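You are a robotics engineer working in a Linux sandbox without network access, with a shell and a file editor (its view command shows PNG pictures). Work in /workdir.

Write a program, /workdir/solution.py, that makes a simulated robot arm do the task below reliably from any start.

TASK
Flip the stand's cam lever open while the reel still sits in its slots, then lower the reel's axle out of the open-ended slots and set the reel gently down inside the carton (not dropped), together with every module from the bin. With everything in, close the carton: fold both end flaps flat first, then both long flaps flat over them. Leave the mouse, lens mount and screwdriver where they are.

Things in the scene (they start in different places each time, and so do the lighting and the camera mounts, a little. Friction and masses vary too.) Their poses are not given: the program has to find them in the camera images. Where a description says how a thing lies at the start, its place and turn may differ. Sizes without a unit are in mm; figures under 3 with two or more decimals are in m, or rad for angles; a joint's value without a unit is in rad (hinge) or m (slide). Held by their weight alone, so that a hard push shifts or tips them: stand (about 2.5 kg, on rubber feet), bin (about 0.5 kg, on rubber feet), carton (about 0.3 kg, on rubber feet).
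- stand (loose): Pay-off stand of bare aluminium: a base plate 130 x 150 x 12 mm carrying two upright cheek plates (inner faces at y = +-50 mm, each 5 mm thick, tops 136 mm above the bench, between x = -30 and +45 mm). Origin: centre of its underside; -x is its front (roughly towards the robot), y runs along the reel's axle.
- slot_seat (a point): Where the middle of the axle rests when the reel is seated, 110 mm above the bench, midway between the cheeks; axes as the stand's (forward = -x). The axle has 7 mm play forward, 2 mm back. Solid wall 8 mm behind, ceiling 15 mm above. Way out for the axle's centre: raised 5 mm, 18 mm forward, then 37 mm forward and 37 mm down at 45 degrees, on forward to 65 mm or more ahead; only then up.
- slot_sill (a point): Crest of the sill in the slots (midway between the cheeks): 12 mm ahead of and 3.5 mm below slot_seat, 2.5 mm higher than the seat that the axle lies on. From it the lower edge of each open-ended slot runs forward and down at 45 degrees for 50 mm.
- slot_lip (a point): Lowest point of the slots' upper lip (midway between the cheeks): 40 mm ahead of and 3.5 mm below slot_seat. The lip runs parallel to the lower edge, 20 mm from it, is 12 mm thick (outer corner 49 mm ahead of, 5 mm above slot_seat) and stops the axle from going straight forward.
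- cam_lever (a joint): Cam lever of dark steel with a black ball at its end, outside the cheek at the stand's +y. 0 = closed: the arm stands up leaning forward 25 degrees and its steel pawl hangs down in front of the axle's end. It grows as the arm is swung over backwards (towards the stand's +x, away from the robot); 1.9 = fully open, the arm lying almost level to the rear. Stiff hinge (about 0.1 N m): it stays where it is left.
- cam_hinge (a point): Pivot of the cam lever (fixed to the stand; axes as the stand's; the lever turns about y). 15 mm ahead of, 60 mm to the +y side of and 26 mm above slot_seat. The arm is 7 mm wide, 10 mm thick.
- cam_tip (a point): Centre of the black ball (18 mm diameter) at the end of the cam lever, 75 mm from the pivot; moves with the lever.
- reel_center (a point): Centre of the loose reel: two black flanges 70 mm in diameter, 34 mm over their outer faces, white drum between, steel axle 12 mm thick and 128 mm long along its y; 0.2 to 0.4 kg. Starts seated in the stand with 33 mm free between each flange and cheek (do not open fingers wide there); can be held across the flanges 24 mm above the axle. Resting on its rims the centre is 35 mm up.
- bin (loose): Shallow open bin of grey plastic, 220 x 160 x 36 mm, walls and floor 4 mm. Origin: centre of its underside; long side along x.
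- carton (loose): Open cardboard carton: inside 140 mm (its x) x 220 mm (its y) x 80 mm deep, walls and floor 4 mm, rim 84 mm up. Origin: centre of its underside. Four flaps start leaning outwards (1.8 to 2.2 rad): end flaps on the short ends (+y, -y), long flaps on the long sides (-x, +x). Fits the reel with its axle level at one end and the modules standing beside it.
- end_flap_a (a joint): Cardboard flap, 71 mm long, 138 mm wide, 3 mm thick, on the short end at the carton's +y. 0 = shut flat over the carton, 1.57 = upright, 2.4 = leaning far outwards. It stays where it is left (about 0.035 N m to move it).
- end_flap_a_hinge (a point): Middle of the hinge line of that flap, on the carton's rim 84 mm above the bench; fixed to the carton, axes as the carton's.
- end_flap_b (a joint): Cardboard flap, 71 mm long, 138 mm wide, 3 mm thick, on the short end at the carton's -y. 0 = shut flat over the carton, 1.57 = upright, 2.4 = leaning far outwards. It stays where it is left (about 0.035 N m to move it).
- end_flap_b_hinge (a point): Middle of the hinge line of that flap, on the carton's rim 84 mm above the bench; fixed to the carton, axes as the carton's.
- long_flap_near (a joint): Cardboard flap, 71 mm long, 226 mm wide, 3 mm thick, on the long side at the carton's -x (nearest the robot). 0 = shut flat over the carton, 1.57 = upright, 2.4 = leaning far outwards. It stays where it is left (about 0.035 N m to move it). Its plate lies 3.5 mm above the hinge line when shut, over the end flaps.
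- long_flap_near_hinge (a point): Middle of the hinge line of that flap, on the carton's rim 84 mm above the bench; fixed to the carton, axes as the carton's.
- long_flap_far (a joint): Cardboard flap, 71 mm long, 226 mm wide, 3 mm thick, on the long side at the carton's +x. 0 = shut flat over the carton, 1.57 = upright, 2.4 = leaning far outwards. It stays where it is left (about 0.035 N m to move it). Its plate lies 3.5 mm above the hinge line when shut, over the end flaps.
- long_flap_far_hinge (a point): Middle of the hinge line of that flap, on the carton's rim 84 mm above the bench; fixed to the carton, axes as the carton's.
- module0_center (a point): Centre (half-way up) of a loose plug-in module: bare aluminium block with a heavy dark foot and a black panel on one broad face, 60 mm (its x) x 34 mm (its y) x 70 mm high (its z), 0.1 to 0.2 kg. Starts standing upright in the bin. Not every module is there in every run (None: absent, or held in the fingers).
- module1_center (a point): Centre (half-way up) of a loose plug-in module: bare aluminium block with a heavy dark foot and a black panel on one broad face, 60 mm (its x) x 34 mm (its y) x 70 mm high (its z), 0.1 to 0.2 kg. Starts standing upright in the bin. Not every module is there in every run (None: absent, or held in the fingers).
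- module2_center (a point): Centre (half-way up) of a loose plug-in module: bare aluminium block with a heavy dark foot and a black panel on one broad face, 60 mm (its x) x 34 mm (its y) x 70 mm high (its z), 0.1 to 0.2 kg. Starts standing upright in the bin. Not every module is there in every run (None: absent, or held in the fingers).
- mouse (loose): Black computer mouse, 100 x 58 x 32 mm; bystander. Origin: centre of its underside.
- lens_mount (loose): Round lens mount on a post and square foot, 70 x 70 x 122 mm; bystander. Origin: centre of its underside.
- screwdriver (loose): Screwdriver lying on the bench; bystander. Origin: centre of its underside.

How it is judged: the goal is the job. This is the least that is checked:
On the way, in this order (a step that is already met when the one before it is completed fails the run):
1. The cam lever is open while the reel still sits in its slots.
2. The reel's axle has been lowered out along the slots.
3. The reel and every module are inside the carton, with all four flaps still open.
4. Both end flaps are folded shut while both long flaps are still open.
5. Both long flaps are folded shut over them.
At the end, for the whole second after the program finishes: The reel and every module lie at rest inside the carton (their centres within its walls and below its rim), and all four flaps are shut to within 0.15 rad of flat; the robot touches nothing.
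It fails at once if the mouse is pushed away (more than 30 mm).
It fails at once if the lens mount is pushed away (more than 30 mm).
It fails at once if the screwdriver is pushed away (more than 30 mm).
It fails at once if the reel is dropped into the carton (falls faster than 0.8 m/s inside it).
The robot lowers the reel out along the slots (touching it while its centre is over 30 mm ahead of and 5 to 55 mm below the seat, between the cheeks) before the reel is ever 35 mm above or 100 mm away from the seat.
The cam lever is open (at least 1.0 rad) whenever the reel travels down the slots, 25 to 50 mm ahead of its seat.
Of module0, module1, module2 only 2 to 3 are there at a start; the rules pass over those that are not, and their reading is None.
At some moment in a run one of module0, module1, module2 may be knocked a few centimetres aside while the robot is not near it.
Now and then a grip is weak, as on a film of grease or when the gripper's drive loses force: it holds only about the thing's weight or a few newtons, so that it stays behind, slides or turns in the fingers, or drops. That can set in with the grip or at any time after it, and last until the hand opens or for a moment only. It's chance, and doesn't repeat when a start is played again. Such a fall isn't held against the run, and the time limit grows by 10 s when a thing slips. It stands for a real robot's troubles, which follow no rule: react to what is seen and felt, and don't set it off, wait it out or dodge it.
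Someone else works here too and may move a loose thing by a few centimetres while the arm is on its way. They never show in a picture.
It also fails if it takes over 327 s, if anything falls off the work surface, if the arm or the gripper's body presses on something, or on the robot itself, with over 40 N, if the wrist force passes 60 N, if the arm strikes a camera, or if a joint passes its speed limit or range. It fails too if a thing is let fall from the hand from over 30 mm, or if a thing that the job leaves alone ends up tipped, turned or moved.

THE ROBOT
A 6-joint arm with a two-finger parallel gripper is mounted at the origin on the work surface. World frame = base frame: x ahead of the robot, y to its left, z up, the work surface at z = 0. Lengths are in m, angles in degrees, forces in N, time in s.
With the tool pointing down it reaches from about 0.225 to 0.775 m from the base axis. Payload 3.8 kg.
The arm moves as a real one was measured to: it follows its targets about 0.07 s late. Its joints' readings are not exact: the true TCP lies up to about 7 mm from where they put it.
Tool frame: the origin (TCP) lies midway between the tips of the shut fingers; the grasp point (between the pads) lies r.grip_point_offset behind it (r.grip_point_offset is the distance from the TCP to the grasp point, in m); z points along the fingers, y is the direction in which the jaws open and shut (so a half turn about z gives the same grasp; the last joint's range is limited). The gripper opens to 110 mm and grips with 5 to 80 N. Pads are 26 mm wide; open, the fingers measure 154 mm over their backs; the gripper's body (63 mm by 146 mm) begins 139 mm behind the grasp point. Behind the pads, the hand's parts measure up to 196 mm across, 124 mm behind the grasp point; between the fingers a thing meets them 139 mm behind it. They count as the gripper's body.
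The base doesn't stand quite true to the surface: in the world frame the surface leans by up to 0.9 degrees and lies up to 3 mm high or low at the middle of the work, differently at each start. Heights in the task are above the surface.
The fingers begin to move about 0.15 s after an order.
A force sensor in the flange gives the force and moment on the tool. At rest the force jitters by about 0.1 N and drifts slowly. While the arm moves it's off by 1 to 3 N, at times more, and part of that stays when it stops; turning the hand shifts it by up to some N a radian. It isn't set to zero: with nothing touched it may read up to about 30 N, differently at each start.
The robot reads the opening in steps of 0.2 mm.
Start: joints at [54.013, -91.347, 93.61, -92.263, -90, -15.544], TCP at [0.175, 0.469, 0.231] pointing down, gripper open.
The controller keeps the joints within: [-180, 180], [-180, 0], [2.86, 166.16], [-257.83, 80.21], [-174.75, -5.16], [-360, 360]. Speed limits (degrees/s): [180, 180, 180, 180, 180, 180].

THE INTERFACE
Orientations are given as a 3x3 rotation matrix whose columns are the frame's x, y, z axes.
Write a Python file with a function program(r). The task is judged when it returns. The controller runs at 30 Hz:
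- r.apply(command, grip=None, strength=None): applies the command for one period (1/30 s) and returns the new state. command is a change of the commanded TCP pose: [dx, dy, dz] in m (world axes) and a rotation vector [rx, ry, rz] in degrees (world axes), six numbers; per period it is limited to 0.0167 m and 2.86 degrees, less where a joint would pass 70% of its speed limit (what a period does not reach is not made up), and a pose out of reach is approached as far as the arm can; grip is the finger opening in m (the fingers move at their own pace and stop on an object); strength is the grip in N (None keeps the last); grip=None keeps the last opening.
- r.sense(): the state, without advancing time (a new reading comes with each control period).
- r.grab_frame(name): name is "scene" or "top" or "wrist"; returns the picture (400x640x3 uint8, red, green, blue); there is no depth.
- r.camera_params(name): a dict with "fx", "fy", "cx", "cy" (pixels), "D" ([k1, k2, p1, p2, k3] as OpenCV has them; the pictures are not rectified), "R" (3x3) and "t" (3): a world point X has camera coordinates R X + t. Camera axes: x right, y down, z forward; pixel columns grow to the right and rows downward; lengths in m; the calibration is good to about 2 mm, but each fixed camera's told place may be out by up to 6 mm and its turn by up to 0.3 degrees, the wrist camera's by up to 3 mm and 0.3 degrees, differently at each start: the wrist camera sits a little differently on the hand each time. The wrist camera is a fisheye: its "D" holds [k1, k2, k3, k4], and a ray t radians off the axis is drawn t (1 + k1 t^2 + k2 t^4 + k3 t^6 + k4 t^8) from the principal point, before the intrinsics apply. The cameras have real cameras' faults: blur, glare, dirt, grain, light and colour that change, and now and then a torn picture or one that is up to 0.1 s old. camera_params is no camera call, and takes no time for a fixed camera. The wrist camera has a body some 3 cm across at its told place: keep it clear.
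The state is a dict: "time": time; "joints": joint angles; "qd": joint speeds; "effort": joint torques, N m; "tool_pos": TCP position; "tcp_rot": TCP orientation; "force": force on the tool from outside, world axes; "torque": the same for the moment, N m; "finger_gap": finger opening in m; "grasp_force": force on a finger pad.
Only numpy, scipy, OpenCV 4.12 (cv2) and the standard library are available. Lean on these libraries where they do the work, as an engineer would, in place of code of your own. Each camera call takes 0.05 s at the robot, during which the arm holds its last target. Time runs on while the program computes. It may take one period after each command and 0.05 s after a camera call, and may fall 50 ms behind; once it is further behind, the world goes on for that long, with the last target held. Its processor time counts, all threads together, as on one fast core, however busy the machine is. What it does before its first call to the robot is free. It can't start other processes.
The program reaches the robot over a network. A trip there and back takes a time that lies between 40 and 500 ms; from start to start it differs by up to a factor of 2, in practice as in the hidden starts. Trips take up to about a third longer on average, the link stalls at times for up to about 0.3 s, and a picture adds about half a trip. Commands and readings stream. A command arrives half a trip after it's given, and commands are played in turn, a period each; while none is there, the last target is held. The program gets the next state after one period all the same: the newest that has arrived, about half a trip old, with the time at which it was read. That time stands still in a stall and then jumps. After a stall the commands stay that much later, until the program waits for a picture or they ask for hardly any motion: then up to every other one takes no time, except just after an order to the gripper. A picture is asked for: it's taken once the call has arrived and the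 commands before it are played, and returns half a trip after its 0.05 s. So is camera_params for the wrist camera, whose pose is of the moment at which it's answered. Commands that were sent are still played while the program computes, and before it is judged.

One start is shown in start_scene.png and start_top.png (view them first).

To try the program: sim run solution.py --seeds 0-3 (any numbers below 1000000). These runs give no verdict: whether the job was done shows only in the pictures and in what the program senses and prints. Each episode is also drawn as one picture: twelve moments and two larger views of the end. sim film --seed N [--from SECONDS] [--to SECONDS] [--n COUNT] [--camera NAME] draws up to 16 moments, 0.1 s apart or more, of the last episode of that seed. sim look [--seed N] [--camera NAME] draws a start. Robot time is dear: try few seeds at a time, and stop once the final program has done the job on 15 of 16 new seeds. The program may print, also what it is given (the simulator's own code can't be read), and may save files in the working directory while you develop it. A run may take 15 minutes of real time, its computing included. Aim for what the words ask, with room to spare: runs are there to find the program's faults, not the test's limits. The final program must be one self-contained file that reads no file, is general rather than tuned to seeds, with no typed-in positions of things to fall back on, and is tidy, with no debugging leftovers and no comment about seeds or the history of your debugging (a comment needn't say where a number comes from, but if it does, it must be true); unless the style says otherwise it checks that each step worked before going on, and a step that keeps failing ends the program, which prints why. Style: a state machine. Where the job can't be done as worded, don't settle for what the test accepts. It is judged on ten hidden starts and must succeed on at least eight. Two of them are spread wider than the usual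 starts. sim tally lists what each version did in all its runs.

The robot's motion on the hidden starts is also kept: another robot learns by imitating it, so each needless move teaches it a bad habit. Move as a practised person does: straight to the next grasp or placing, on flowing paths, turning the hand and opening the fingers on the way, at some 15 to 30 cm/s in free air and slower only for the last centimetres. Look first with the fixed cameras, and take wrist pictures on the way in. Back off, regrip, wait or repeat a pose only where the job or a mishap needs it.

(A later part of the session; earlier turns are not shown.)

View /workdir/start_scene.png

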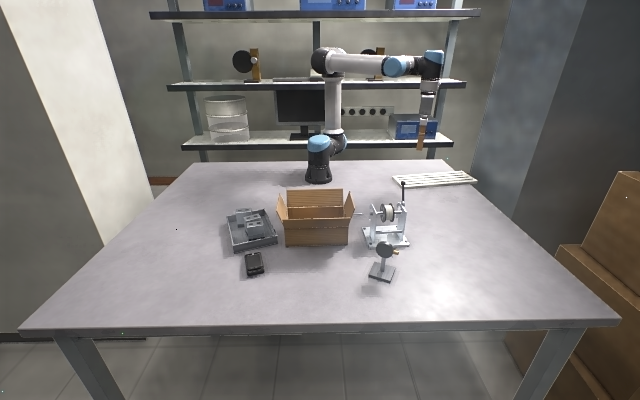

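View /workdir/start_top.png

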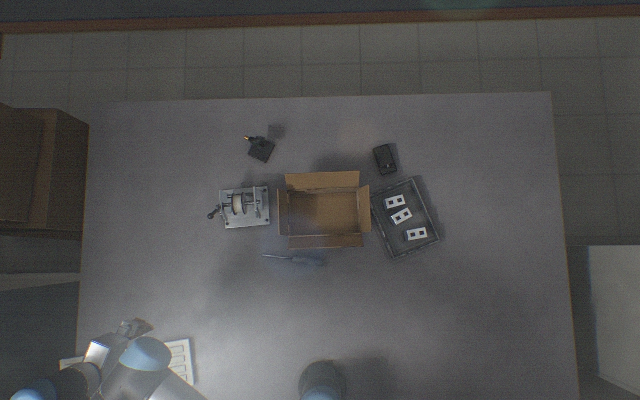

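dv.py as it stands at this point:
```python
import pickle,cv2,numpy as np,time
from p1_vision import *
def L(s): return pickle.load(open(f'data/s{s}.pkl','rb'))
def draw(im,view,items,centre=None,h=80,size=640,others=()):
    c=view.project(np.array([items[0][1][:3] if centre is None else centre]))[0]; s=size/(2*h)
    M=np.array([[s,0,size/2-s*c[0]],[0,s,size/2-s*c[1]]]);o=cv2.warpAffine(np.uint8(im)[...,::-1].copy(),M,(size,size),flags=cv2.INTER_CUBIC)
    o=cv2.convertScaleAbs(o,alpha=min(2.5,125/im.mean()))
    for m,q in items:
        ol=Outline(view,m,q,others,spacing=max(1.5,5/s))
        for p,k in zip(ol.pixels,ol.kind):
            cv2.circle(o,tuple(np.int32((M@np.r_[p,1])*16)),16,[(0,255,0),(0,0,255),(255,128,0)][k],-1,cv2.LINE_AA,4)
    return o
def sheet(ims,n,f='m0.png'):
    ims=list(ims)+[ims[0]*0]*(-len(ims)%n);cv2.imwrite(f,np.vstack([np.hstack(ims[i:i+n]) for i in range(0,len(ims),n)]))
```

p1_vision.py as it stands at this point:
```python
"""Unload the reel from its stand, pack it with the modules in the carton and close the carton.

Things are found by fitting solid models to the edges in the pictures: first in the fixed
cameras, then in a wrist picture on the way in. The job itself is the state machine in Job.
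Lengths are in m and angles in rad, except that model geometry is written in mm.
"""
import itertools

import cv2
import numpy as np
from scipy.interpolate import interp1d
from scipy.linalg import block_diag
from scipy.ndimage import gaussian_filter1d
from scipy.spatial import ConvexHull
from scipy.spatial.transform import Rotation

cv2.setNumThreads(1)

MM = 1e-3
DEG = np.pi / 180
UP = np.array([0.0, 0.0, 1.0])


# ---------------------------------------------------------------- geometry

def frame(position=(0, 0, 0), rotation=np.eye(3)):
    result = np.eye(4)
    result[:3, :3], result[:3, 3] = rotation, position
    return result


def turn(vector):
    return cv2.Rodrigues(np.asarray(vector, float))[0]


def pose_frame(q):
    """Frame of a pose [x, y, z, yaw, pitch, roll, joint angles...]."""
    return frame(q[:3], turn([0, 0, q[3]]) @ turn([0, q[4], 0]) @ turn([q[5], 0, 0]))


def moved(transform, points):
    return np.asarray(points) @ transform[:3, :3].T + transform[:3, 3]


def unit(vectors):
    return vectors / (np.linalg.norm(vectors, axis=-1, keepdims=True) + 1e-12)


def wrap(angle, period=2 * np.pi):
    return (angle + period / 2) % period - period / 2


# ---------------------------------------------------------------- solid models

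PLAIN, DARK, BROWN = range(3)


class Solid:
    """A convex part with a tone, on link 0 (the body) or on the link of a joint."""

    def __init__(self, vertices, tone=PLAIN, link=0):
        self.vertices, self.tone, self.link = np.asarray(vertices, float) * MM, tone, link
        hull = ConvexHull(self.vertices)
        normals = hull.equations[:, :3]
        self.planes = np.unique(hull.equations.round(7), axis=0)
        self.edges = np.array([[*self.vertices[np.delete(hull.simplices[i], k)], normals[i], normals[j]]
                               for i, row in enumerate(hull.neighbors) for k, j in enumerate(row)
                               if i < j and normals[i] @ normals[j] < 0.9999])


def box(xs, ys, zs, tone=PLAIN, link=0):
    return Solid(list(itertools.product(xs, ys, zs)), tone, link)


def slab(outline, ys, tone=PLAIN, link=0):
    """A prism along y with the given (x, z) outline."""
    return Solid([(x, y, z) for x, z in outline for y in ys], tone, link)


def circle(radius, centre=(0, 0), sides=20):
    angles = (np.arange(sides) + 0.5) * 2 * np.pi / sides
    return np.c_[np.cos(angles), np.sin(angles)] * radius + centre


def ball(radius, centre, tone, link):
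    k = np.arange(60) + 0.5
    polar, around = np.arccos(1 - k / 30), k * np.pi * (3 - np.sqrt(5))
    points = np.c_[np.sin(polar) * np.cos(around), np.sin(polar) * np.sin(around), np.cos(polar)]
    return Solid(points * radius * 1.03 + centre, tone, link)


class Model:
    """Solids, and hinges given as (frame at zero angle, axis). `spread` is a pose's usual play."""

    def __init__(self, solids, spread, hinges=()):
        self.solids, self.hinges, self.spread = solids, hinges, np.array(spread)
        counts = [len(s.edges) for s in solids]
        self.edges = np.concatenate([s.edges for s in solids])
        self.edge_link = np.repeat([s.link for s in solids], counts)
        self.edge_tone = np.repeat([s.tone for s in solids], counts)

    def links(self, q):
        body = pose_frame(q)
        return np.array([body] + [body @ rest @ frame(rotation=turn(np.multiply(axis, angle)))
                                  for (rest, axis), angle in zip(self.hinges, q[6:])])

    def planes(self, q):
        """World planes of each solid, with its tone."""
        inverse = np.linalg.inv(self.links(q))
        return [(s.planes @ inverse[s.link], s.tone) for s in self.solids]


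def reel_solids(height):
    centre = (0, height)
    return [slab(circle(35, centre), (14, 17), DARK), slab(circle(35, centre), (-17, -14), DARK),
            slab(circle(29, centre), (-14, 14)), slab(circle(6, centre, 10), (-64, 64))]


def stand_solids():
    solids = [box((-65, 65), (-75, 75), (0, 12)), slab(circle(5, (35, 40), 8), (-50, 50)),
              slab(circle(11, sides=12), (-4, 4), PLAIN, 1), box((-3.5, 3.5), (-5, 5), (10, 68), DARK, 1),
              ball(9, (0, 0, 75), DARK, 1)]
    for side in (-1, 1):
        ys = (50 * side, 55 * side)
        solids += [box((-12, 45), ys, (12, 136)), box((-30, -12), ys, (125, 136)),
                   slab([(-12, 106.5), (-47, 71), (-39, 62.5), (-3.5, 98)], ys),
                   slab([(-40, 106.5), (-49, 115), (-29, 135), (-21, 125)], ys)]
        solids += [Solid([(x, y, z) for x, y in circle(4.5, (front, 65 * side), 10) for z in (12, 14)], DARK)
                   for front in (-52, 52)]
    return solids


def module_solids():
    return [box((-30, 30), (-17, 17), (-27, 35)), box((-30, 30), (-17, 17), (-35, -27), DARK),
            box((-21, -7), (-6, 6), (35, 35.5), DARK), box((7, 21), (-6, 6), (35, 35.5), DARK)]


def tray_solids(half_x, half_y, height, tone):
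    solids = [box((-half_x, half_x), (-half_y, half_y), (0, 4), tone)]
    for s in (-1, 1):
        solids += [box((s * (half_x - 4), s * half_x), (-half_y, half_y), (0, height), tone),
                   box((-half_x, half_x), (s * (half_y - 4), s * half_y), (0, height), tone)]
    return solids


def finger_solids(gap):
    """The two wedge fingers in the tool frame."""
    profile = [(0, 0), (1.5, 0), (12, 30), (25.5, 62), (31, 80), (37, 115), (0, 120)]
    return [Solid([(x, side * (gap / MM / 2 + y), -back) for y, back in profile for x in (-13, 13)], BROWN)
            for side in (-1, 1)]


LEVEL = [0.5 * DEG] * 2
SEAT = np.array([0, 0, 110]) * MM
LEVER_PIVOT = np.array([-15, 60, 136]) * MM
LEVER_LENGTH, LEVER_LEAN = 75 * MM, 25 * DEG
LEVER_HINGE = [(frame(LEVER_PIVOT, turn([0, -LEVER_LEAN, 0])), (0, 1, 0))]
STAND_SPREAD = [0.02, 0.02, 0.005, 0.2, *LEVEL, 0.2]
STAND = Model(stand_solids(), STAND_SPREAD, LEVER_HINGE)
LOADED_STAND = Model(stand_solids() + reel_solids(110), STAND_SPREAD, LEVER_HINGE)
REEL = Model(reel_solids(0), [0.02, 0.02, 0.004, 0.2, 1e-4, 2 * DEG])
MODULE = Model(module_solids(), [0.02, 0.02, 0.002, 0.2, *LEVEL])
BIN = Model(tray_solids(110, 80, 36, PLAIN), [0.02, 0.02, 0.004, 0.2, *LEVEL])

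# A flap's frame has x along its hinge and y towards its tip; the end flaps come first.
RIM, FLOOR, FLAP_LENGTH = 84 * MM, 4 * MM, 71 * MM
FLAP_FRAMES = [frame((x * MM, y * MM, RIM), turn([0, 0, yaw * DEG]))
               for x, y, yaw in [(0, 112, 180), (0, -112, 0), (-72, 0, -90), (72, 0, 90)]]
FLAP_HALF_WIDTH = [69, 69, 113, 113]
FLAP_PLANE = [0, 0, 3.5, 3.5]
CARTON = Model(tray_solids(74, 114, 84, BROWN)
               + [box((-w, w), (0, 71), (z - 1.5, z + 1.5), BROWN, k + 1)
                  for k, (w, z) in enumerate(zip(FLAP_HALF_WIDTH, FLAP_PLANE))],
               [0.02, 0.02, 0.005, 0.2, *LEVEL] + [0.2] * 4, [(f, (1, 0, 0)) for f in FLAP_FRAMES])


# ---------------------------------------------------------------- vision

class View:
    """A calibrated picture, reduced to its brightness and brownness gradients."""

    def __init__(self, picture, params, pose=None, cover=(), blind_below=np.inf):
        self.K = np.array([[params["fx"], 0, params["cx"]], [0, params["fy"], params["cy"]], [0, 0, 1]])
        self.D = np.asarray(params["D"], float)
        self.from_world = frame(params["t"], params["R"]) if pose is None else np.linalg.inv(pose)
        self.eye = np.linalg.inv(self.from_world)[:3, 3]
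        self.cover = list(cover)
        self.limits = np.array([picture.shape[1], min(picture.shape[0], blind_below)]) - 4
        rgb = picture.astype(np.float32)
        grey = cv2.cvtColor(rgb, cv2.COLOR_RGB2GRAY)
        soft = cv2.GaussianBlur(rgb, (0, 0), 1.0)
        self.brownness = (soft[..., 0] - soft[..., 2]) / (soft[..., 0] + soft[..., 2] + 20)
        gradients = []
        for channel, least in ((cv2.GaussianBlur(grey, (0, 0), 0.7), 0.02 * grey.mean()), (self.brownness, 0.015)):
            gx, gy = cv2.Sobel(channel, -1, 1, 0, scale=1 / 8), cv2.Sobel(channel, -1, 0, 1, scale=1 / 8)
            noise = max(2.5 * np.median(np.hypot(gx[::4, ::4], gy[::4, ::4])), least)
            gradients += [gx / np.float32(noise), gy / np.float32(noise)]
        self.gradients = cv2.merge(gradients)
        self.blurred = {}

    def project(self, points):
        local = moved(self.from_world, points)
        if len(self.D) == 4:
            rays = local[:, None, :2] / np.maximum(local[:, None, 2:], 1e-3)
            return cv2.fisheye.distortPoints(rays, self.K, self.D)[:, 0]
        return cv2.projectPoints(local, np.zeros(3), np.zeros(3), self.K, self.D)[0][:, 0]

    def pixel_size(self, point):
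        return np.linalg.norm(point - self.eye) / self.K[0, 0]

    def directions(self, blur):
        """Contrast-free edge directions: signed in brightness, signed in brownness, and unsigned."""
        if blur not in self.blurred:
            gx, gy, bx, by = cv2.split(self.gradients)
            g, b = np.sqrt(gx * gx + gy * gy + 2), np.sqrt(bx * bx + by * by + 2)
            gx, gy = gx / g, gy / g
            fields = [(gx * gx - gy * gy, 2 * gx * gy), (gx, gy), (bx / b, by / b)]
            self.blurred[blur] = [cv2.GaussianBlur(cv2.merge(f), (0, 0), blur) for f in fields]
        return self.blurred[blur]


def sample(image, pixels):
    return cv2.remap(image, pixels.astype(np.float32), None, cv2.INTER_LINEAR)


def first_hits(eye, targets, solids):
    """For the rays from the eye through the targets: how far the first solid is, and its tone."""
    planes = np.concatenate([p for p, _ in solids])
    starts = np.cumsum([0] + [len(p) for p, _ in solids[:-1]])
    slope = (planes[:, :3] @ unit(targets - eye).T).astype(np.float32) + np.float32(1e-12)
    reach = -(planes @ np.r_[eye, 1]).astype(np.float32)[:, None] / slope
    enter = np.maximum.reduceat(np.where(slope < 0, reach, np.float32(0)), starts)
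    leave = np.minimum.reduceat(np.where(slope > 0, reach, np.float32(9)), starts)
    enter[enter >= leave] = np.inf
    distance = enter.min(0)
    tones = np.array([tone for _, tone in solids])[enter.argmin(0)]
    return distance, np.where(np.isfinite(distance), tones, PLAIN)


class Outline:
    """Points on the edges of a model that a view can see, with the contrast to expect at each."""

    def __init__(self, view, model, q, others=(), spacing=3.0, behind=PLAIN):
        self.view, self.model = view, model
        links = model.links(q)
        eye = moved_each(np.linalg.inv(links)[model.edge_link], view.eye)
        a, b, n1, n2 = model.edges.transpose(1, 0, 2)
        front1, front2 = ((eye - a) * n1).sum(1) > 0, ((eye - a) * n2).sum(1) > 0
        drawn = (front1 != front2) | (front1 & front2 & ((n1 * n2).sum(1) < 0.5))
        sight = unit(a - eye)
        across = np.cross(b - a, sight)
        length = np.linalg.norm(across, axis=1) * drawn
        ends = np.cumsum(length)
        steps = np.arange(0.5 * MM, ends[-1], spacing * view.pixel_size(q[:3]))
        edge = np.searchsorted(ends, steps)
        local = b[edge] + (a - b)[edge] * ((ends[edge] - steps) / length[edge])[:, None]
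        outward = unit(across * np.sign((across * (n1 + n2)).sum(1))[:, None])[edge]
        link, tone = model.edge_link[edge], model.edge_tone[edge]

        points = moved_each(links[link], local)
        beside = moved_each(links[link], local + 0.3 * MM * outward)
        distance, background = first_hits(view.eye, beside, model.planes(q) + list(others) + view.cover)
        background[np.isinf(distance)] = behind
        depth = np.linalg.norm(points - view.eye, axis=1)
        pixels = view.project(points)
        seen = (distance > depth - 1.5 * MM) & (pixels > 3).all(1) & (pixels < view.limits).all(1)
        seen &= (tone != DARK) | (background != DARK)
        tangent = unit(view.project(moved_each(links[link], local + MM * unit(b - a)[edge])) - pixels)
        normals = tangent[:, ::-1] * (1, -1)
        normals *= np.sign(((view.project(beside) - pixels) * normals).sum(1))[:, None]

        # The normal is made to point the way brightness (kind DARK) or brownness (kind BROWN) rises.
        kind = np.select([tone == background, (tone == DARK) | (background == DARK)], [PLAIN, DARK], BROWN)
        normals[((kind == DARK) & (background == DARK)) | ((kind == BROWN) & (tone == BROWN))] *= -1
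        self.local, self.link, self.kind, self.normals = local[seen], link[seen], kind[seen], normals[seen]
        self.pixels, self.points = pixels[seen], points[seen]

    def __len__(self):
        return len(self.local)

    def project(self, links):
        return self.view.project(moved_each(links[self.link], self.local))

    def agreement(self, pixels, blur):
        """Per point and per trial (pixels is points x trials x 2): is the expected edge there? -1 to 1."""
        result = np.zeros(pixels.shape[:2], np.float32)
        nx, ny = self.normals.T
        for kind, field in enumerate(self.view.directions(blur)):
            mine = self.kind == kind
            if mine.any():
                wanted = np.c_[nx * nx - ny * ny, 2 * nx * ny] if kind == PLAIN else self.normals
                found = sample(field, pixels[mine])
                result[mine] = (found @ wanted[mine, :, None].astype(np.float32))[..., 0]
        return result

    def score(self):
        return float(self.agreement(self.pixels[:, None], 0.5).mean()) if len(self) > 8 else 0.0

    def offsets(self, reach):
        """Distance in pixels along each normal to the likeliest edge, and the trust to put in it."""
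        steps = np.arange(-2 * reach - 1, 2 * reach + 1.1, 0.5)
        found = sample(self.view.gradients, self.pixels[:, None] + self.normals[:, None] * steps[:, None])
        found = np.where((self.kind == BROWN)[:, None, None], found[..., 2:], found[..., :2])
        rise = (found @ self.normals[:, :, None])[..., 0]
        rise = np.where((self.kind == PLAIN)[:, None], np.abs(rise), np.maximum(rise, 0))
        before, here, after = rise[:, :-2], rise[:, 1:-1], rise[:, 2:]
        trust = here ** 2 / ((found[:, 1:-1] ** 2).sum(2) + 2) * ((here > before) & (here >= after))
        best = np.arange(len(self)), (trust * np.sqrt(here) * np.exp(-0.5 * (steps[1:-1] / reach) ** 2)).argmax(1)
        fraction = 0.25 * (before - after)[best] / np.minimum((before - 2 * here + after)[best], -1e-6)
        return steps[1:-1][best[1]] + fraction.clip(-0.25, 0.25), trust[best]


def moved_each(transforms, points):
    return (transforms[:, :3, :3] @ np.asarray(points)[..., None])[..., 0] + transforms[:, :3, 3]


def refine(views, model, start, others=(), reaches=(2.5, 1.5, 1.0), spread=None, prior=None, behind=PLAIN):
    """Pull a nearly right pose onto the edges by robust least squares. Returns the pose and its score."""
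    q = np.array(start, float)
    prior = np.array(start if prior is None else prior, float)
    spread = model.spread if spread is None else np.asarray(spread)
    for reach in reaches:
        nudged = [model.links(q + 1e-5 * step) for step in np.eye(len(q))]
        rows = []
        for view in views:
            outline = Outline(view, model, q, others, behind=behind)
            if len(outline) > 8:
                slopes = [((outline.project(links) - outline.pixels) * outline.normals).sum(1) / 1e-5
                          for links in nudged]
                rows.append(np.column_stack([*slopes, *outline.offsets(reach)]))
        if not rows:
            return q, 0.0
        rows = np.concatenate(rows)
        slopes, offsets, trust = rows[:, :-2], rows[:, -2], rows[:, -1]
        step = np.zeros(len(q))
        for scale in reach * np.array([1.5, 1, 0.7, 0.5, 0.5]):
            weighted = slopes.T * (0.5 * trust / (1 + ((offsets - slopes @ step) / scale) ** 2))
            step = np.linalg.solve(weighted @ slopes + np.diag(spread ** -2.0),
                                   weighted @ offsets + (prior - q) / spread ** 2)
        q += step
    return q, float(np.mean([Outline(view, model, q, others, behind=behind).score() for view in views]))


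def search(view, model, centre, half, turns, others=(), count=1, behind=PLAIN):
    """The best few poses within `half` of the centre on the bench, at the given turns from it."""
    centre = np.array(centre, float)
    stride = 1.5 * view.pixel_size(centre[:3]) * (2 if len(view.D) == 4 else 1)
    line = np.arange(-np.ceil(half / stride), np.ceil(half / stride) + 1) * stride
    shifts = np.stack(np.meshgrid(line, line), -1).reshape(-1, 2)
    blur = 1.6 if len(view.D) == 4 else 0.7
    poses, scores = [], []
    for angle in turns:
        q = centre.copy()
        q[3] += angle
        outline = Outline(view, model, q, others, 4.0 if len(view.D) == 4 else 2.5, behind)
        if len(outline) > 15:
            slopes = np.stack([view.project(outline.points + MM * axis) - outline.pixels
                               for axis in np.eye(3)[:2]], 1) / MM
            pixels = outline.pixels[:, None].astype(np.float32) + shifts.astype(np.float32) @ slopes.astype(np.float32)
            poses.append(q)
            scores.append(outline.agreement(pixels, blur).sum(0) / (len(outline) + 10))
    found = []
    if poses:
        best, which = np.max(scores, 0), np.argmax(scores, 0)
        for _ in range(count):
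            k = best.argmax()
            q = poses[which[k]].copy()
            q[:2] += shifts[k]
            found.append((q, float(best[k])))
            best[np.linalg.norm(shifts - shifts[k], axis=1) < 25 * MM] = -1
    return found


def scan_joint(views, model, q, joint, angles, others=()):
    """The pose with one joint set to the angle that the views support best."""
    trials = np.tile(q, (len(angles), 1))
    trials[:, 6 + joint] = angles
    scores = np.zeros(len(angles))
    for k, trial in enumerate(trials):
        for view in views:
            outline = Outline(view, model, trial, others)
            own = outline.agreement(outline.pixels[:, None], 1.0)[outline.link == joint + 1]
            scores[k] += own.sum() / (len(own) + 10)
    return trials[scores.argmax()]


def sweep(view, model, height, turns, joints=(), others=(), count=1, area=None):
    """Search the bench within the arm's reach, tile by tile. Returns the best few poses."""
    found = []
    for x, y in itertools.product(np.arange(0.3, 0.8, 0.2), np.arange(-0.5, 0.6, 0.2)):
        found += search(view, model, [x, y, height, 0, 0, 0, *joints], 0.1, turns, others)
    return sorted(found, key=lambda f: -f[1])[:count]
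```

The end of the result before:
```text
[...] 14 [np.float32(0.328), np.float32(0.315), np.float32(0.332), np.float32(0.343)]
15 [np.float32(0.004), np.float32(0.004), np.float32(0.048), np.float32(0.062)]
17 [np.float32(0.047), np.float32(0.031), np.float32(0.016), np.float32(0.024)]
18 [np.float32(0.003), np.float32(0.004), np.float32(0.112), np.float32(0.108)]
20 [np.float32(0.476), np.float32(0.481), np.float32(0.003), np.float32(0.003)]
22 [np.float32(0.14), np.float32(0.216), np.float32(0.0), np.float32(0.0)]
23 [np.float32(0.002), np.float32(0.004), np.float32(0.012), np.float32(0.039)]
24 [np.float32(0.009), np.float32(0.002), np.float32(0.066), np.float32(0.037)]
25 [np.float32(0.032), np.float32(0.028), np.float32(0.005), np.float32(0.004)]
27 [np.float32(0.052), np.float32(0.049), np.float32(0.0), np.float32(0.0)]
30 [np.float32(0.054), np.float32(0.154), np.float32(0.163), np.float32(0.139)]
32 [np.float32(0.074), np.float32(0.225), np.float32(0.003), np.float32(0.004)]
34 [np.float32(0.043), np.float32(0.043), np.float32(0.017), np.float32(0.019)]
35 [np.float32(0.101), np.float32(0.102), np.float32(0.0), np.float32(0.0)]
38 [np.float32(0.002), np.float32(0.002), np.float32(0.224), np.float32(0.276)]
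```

```bash
cd /workdir; python3 -c "
from dv import *
sheet([x[...,::-1] for s,c in [(14,'top'),(20,'top'),(38,'scene'),(32,'top')] for x in L(s)[c]],3)"
```

View /workdir/m0.png

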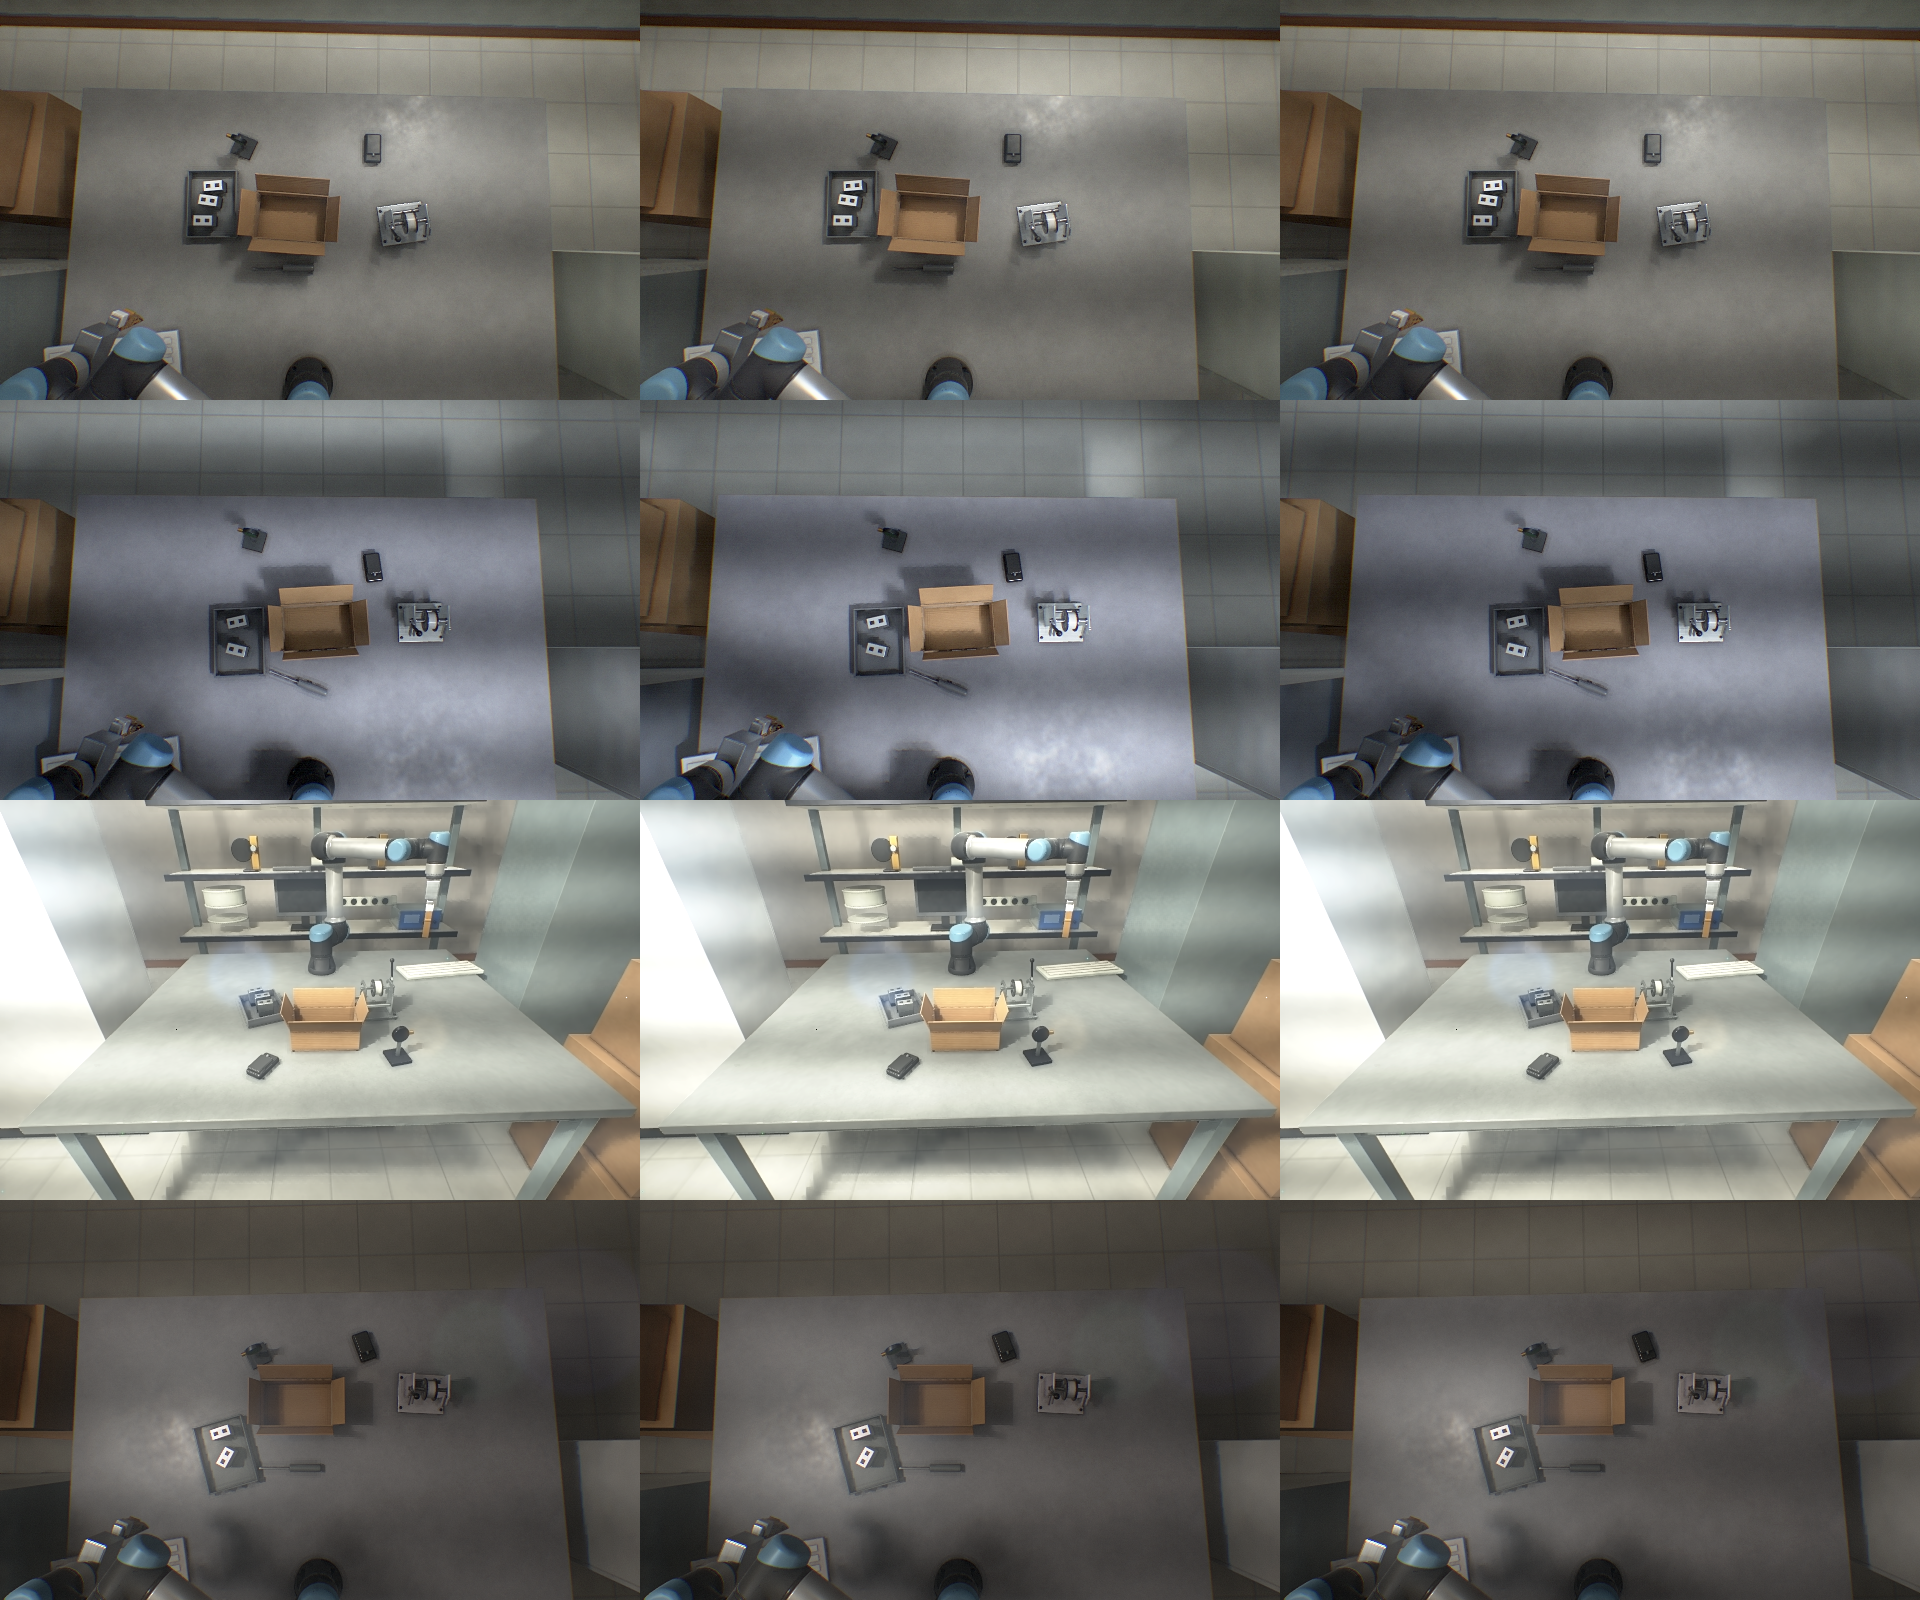

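```bash
cd /workdir; python3 - <<'E'
t=open('p1_vision.py').read()
t=t[:t.index('def sweep(')]
t=t.replace("        grey = cv2.cvtColor(rgb, cv2.COLOR_RGB2GRAY)\n","        self.grey = grey = cv2.cvtColor(rgb, cv2.COLOR_RGB2GRAY)\n")
t=t.replace("shifts.astype(np.float32) @ slopes.astype(np.float32)","shifts @ slopes.astype(np.float32)").replace("np.meshgrid(line, line), -1).reshape(-1, 2)","np.meshgrid(line, line), -1).reshape(-1, 2).astype(np.float32)")
t=t.replace("pixels.astype(np.float32), None","np.asarray(pixels, np.float32), None")
t=t.replace("4.0 if len(view.D) == 4 else 2.5","5.0 if len(view.D) == 4 else 3.5")
t+='''class Plan:
    """A view redrawn from straight above, true for things at one height. Columns run along x."""

    def __init__(self, view, low, high, height, cell=2.5 * MM):
        self.low, self.cell = np.asarray(low, float), cell
        to_plane = np.array([[cell, 0, low[0]], [0, cell, low[1]], [0, 0, height], [0, 0, 1]])
        size = tuple(int(n) for n in np.subtract(high, low) / cell)
        rectify = cv2.fisheye.initUndistortRectifyMap if len(view.D) == 4 else cv2.initUndistortRectifyMap
        self.maps = rectify(view.K, view.D, np.linalg.inv(view.from_world[:3] @ to_plane), np.eye(3), size, cv2.CV_32FC1)

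    def of(self, image):
        return cv2.remap(image, *self.maps, cv2.INTER_LINEAR, borderMode=cv2.BORDER_REPLICATE)

    def peaks(self, values, count, apart):
        """The highest points of a map as (place, value, pixel), at least `apart` from each other."""
        values, found = values.copy(), []
        for _ in range(count):
            _, value, _, pixel = cv2.minMaxLoc(values)
            found.append((self.low + self.cell * np.array(pixel), value, pixel[::-1]))
            cv2.circle(values, pixel, int(apart / self.cell), -np.inf, -1)
        return found

    def spots(self, image, size, count):
        """Where an image is highest on average over a patch of the given size."""
        means = cv2.GaussianBlur(cv2.blur(self.of(image), (int(size / self.cell) | 1,) * 2), (0, 0), 5)
        return [place for place, _, _ in self.peaks(means, count, 0.6 * size)]

    def match(self, image, pattern, count, apart):
        """Correlate with a pattern (x, y in mm -> shade, NaN outside) at all turns: (place, yaw, score)."""
        picture = self.of(image)
        picture -= picture.mean()
        half = int(45 * MM / self.cell)
        fine = (np.arange(4 * (2 * half + 1)) - 4 * half - 1.5) * self.cell / 4 / MM
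        x, y = np.meshgrid(fine, fine)
        yaws, scores = np.arange(0, 180, 12) * DEG, []
        for yaw in yaws:
            shade = pattern(x * np.cos(yaw) + y * np.sin(yaw), y * np.cos(yaw) - x * np.sin(yaw))
            mask, shade = (cv2.resize(a.astype(np.float32), (2 * half + 1,) * 2, interpolation=cv2.INTER_AREA)
                           for a in (np.isfinite(shade), np.nan_to_num(shade)))
            shade -= mask * shade.sum() / mask.sum()
            mask /= mask.sum()
            variance = cv2.filter2D(picture ** 2, -1, mask) - cv2.filter2D(picture, -1, mask) ** 2
            strength = np.sqrt((shade ** 2 / np.maximum(mask, 1e-9)).sum())
            scores.append(cv2.filter2D(picture, -1, shade / strength) / np.sqrt(np.maximum(variance, 0) + 16))
        scores = np.array(scores)
        return [(place, yaws[scores[:, row, column].argmax()], value)
                for place, value, (row, column) in self.peaks(scores.max(0), count, apart)]


def module_top(x, y):
    """A standing module from above: a bright face with two dark sockets."""
    socket = (np.abs(np.abs(x) - 14) < 7) & (np.abs(y) < 6)
    return np.where((np.abs(x) < 29) & (np.abs(y) < 15), 1.0 - socket, np.nan)


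BENCH = (0.2, -0.62), (0.82, 0.62)
'''
open('p1_vision.py','w').write(t)
E
cat > t2.py <<'E'
from dv import *
import sys
from multiprocessing import Pool
def f(s):
    d=L(s);im=np.mean(d['top'][:2],0);t=[time.process_time()]
    v=View(im,d['top_p']);sv=View(d['scene'][0],d['scene_p']);out=f'{s:2d} '
    plan=Plan(v,*BENCH,.074)
    p=plan.spots(v.brownness,.2,1)[0]
    c=search(v,CARTON,[*p,0,0,0,0,2,2,2,2],.05,np.arange(-18,19,6)*DEG);t.append(time.process_time())
    q=c[0][0]
    for j in range(4): q=scan_joint([v],CARTON,q,j,np.arange(1.7,2.35,.1))
    qc,sc=refine([v,sv],CARTON,q);t.append(time.process_time())
    out+=f'C {((qc[:2]-p)*1e3).round()} {qc[3]/DEG:.0f} {qc[6:].round(2)} {c[0][1]:.2f} {sc:.2f}'
    oth=CARTON.planes(qc)
    en=np.minimum(np.hypot(v.gradients[...,0],v.gradients[...,1]),4)
    sp=plan.spots(en,.12,6)
    c=sorted([(*search(v,LOADED_STAND,[*p,qc[2],0,0,0,.05],.05,np.arange(-24,25,12)*DEG)[0],i) for i,p in enumerate(sp)],key=lambda f:-f[1]);t.append(time.process_time())
    qs,sc=refine([v,sv],LOADED_STAND,c[0][0],oth)
    out+=f' S {(qs[:3]*1e3).round()} #{c[0][2]} {((qs[:2]-sp[c[0][2]])*1e3).round()} {qs[3]/DEG:.0f} {c[0][1]:.2f}/{c[1][1]:.2f} {sc:.2f}';t.append(time.process_time())
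    c=plan.match(v.grey,module_top,5,.03);t.append(time.process_time())
    ms=[refine([v],MODULE,[*p,qc[2]+.039,a,0,0],oth,reaches=(1,)) for p,a,_ in c];t.append(time.process_time())
    out+=f' M {np.round([x[2] for x in c],2)} {np.round([x[1] for x in ms],2)} t {np.diff(t).round(1)}'
    return out
for o in Pool(4).map(f,range(40)): print(o)
E
export OMP_NUM_THREADS=1 OPENBLAS_NUM_THREADS=1; python3 t2.py
```

```text
 0 C [-8. 39.] 4 [2.12 1.95 2.05 1.87] 0.44 0.59 S [580. 244.  16.] #1 [-0. 12.] -12 0.43/0.26 0.44 M [0.9  0.9  0.87 0.59 0.58] [0.52 0.55 0.49 0.21 0.46] t [0.1 0.7 0.3 0.1 3.3 0. ]
 1 C [-10.  -2.] -4 [2.14 2.05 2.11 2.09] 0.55 0.63 S [ 587. -223.   -9.] #0 [ 2. -3.] 11 0.47/0.23 0.38 M [0.87 0.84 0.84 0.58 0.57] [0.54 0.56 0.59 0.17 0.22] t [0.1 0.7 0.3 0.1 2.9 0. ]
 2 C [ -5. -10.] 5 [2.05 2.05 2.05 1.92] 0.53 0.66 S [558. 289.   5.] #0 [ 3. -6.] -10 0.48/0.17 0.52 M [0.88 0.78 0.61 0.58 0.58] [0.54 0.51 0.22 0.27 0.05] t [0.1 0.3 0.3 0.1 2.5 0. ]
 3 C [  3. -10.] -3 [1.97 2.16 2.2  1.82] 0.43 0.66 S [ 522. -396.   -7.] #0 [  9. -21.] 3 0.43/0.42 0.46 M [0.83 0.83 0.54 0.54 0.53] [0.5  0.51 0.06 0.27 0.22] t [0.2 0.8 0.3 0.1 3.1 0. ]
 4 C [-18.  -3.] 5 [1.92 1.89 1.91 2.19] 0.52 0.66 S [480. 430.   7.] #5 [13. 50.] -11 0.41/0.39 0.47 M [0.82 0.8  0.8  0.69 0.61] [0.48 0.51 0.44 0.08 0.09] t [0.1 0.6 0.3 0.1 2.7 0. ]
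 5 C [-12.  -5.] -1 [2.14 2.02 2.   1.94] 0.57 0.65 S [ 429. -264.   -5.] #0 [-1. -4.] -6 0.36/0.26 0.37 M [0.88 0.85 0.84 0.56 0.55] [0.55 0.54 0.52 0.12 0.39] t [0.1 0.3 0.2 0.1 2.4 0. ]
 6 C [-11.   0.] -5 [2.18 2.18 1.85 1.94] 0.40 0.62 S [579. 214.  -1.] #2 [-1.  2.] -3 0.30/0.26 0.44 M [0.85 0.84 0.81 0.56 0.53] [0.37 0.63 0.5  0.13 0.09] t [0.1 0.3 0.2 0.1 2.5 0. ]
 7 C [-18.  -8.] 6 [2.05 2.12 1.87 2.05] 0.56 0.69 S [ 577. -334.    0.] #0 [ 7. -9.] -6 0.37/0.25 0.48 M [0.9  0.85 0.55 0.55 0.55] [0.52 0.53 0.18 0.14 0.21] t [0.2 0.3 0.3 0.1 2.3 0. ]
 8 C [-1. 18.] -3 [2.15 1.93 1.97 1.99] 0.47 0.69 S [482. 248.  -9.] #0 [-15.  10.] 7 0.32/0.25 0.48 M [0.86 0.81 0.66 0.59 0.58] [0.52 0.68 0.25 0.11 0.15] t [0.1 0.2 0.2 0.1 2.3 0. ]
 9 C [-11. -10.] -2 [2.19 2.12 1.9  1.94] 0.35 0.65 S [ 407. -376.    4.] #0 [-3. 11.] 7 0.35/0.23 0.49 M [0.88 0.88 0.57 0.54 0.54] [0.49 0.53 0.14 0.17 0.29] t [0.1 0.9 0.3 0.1 3.  0. ]
10 C [-4. -6.] -4 [1.96 2.11 1.98 2.07] 0.56 0.65 S [539. 298.   1.] #0 [-4.  8.] -9 0.36/0.23 0.41 M [0.85 0.79 0.58 0.58 0.57] [0.45 0.49 0.33 0.17 0.2 ] t [0.1 0.3 0.2 0.1 2.3 0. ]
11 C [-11. -13.] 2 [2.23 2.07 1.95 1.88] 0.42 0.66 S [430. 219.  -4.] #2 [ -7. -49.] -12 0.35/0.33 0.42 M [0.84 0.77 0.6  0.59 0.56] [0.49 0.42 0.18 0.16 0.07] t [0.1 0.3 0.3 0.1 2.5 0. ]
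12 C [-14.   7.] -0 [2.21 2.   2.1  2.08] 0.55 0.69 S [ 601. -325.   -3.] #0 [  6. -13.] -8 0.39/0.29 0.52 M [0.89 0.85 0.83 0.58 0.55] [0.57 0.57 0.57 0.32 0.25] t [0.1 0.5 0.3 0.1 2.4 0. ]
13 C [-21.  41.] 0 [2.14 2.13 2.01 2.24] 0.43 0.69 S [ 484. -418.    2.] #2 [4. 2.] -6 0.35/0.21 0.51 M [0.85 0.76 0.75 0.58 0.54] [0.56 0.55 0.47 0.22 0.11] t [0.1 0.3 0.3 0.1 2.8 0. ]
14 C [ -2. -11.] -3 [2.12 2.1  2.09 2.26] 0.45 0.66 S [ 507. -293.   -3.] #0 [2. 2.] 9 0.40/0.24 0.46 M [0.89 0.84 0.8  0.53 0.52] [0.53 0.54 0.52 0.18 0.16] t [0.1 0.2 0.2 0.1 2.2 0. ]
15 C [-18.  -6.] -1 [2.09 1.97 1.84 2.16] 0.55 0.72 S [495. 260.  -3.] #4 [ -2. -48.] -11 0.48/0.47 0.48 M [0.85 0.79 0.58 0.58 0.57] [0.58 0.56 0.39 0.14 0.16] t [0.1 0.3 0.3 0.1 2.9 0. ]
16 C [-5.  2.] 2 [2.01 1.93 2.18 2.  ] 0.39 0.57 S [ 553. -425.   -4.] #0 [3. 2.] -2 0.39/0.29 0.31 M [0.9  0.87 0.58 0.55 0.53] [0.53 0.54 0.22 0.19 0.27] t [0.3 0.5 0.3 0.1 2.6 0. ]
17 C [-7. -8.] 1 [1.98 1.86 2.   2.05] 0.58 0.69 S [391. 248.  -7.] #0 [-12.  10.] -3 0.45/0.26 0.41 M [0.89 0.83 0.82 0.6  0.59] [0.53 0.53 0.67 0.18 0.4 ] t [0.1 0.2 0.2 0.1 2.4 0. ]
18 C [-1. -7.] 2 [2.08 2.14 2.   1.89] 0.55 0.70 S [ 636. -207.   -4.] #1 [-19.  -7.] -11 0.41/0.23 0.52 M [0.94 0.93 0.62 0.58 0.56] [0.53 0.59 0.21 0.15 0.1 ] t [0.1 0.2 0.2 0.1 2.5 0. ]
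19 C [-15. -23.] -0 [1.9  1.96 1.81 1.88] 0.46 0.69 S [ 542. -399.    2.] #0 [  4. -12.] -11 0.47/0.24 0.48 M [0.9  0.87 0.58 0.58 0.54] [0.54 0.58 0.23 0.18 0.17] t [0.1 0.3 0.3 0.1 2.7 0. ]
20 C [-10.   5.] 4 [2.11 2.12 1.9  2.18] 0.48 0.69 S [ 512. -372.    2.] #0 [-15. -15.] 0 0.45/0.43 0.45 M [0.86 0.85 0.64 0.58 0.58] [0.41 0.54 0.18 0.23 0.1 ] t [0.1 0.2 0.2 0.1 2.8 0. ]
21 C [-10. -10.] -3 [2.12 1.93 2.04 1.88] 0.55 0.66 S [608. 341.   8.] #0 [ 8. 19.] -12 0.49/0.46 0.40 M [0.92 0.89 0.63 0.57 0.56] [0.53 0.53 0.2  0.36 0.17] t [0.1 0.3 0.3 0.1 2.6 0. ]
22 C [-20.   4.] -1 [2.06 2.29 2.08 2.03] 0.50 0.67 S [ 486. -277.   -0.] #2 [-19.  -9.] 4 0.40/0.27 0.38 M [0.91 0.85 0.85 0.57 0.55] [0.4  0.49 0.37 0.13 0.06] t [0.1 0.2 0.3 0.1 2.7 0. ]
23 C [-11.   5.] 0 [2.14 2.12 2.13 2.  ] 0.50 0.67 S [531. 285.   0.] #0 [ 1. -0.] -9 0.40/0.33 0.42 M [0.88 0.87 0.87 0.63 0.61] [0.4  0.52 0.37 0.18 0.27] t [0.1 0.2 0.3 0.1 2.4 0. ]
24 C [ -6. -23.] -5 [1.89 2.2  2.13 1.99] 0.55 0.70 S [ 447. -370.  -10.] #2 [2. 2.] -1 0.52/0.25 0.44 M [0.88 0.88 0.84 0.61 0.54] [0.57 0.51 0.55 0.19 0.37] t [0.1 0.2 0.3 0.1 2.5 0. ]
25 C [-17. -35.] 1 [2.21 1.9  1.89 2.07] 0.51 0.66 S [378. 279.  -5.] #0 [-2. 12.] -3 0.37/0.27 0.49 M [0.83 0.83 0.56 0.54 0.54] [0.54 0.45 0.26 0.19 0.33] t [0.1 0.2 0.3 0.1 2.6 0. ]
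26 C [-3. -2.] 0 [1.94 1.93 2.16 2.07] 0.44 0.67 S [520. 315. -11.] #1 [-2.  3.] 6 0.35/0.28 0.44 M [0.88 0.86 0.59 0.58 0.57] [0.53 0.53 0.19 0.19 0.22] t [0.1 0.2 0.2 0.1 2.5 0. ]
27 C [-16.  -0.] 3 [2.15 2.18 2.21 2.09] 0.46 0.69 S [ 435. -303.   -6.] #0 [  8. -10.] -4 0.40/0.24 0.36 M [0.84 0.82 0.56 0.55 0.54] [0.51 0.55 0.16 0.1  0.16] t [0.1 0.2 0.3 0.1 3.1 0. ]
28 C [-14. -17.] -3 [1.92 2.18 2.16 2.18] 0.47 0.75 S [436. 345.  -4.] #0 [-2.  2.] -11 0.52/0.27 0.47 M [0.9  0.88 0.88 0.58 0.58] [0.52 0.4  0.4  0.17 0.2 ] t [0.1 0.3 0.3 0.1 3.6 0. ]
29 C [-5. -9.] 4 [2.06 2.07 2.14 1.93] 0.49 0.66 S [429. 318. -12.] #0 [-1.  1.] -7 0.34/0.21 0.46 M [0.92 0.83 0.61 0.54 0.52] [0.52 0.57 0.16 0.17 0.14] t [0.1 0.3 0.3 0.1 2.7 0. ]
30 C [-19.   8.] 1 [1.91 2.18 1.96 2.2 ] 0.53 0.68 S [389. 348. -13.] #2 [-1.  3.] 3 0.45/0.30 0.37 M [0.9  0.87 0.86 0.59 0.57] [0.54 0.55 0.54 0.11 0.23] t [0.1 0.3 0.3 0.1 2.6 0. ]
31 C [-6.  6.] -2 [2.21 1.84 2.25 2.09] 0.31 0.59 S [ 554. -351.    6.] #0 [ -3. -14.] -1 0.38/0.19 0.47 M [0.91 0.9  0.86 0.56 0.56] [0.51 0.49 0.51 0.17 0.08] t [0.1 0.2 0.2 0.1 2.3 0.1]
32 C [-18.  42.] -1 [2.06 1.98 1.9  2.04] 0.49 0.62 S [ 592. -345.    7.] #1 [2. 5.] -5 0.38/0.20 0.41 M [0.89 0.77 0.56 0.55 0.51] [0.53 0.53 0.2  0.38 0.17] t [0.1 0.3 0.3 0.1 2.8 0. ]
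33 C [-3. -8.] 3 [2.02 2.12 2.07 2.15] 0.53 0.71 S [ 489. -238.   -0.] #0 [-16.  -8.] -6 0.41/0.26 0.50 M [0.91 0.88 0.86 0.55 0.53] [0.59 0.58 0.43 0.18 0.18] t [0.1 0.3 0.3 0.1 2.7 0. ]
34 C [-20.  10.] 5 [2.05 1.87 1.87 2.14] 0.55 0.67 S [442. 277.  -2.] #0 [ 2. 10.] 4 0.42/0.29 0.42 M [0.86 0.83 0.8  0.54 0.53] [0.45 0.53 0.41 0.1  0.09] t [0.1 0.2 0.2 0.1 3.1 0. ]
35 C [-5. -3.] -6 [1.93 2.07 2.05 2.17] 0.54 0.68 S [ 572. -341.   -2.] #0 [  2. -23.] 11 0.52/0.46 0.53 M [0.91 0.91 0.87 0.58 0.57] [0.57 0.56 0.44 0.19 0.2 ] t [0.1 0.3 0.3 0.1 2.3 0. ]
36 C [-3.  1.] -4 [2.   1.97 1.98 2.17] 0.47 0.63 S [374. 267.  -3.] #0 [-1. 15.] -3 0.43/0.36 0.29 M [0.88 0.88 0.62 0.57 0.56] [0.59 0.36 0.15 0.12 0.2 ] t [0.1 0.2 0.3 0.1 2.5 0.1]
37 C [-9.  3.] -2 [1.77 2.08 2.19 2.15] 0.46 0.68 S [ 474. -390.    0.] #0 [-1.  8.] 6 0.34/0.20 0.37 M [0.82 0.79 0.65 0.56 0.54] [0.5  0.55 0.23 0.31 0.18] t [0.1 0.3 0.3 0.1 2.8 0. ]
38 C [-17.   5.] -1 [2.02 1.85 1.9  2.13] 0.60 0.66 S [448. 208.   1.] #1 [3. 3.] 2 0.35/0.31 0.35 M [0.9  0.85 0.81 0.54 0.54] [0.4  0.55 0.67 0.15 0.37] t [0.1 0.3 0.3 0.1 2.6 0. ]
39 C [  3. -53.] 1 [2.1  2.26 1.89 1.91] 0.38 0.63 S [ 470. -380.   -3.] #0 [3. 0.] -4 0.37/0.21 0.42 M [0.91 0.89 0.85 0.56 0.51] [0.45 0.55 0.56 0.18 0.1 ] t [0.1 0.3 0.3 0.1 2.7 0.1]
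```

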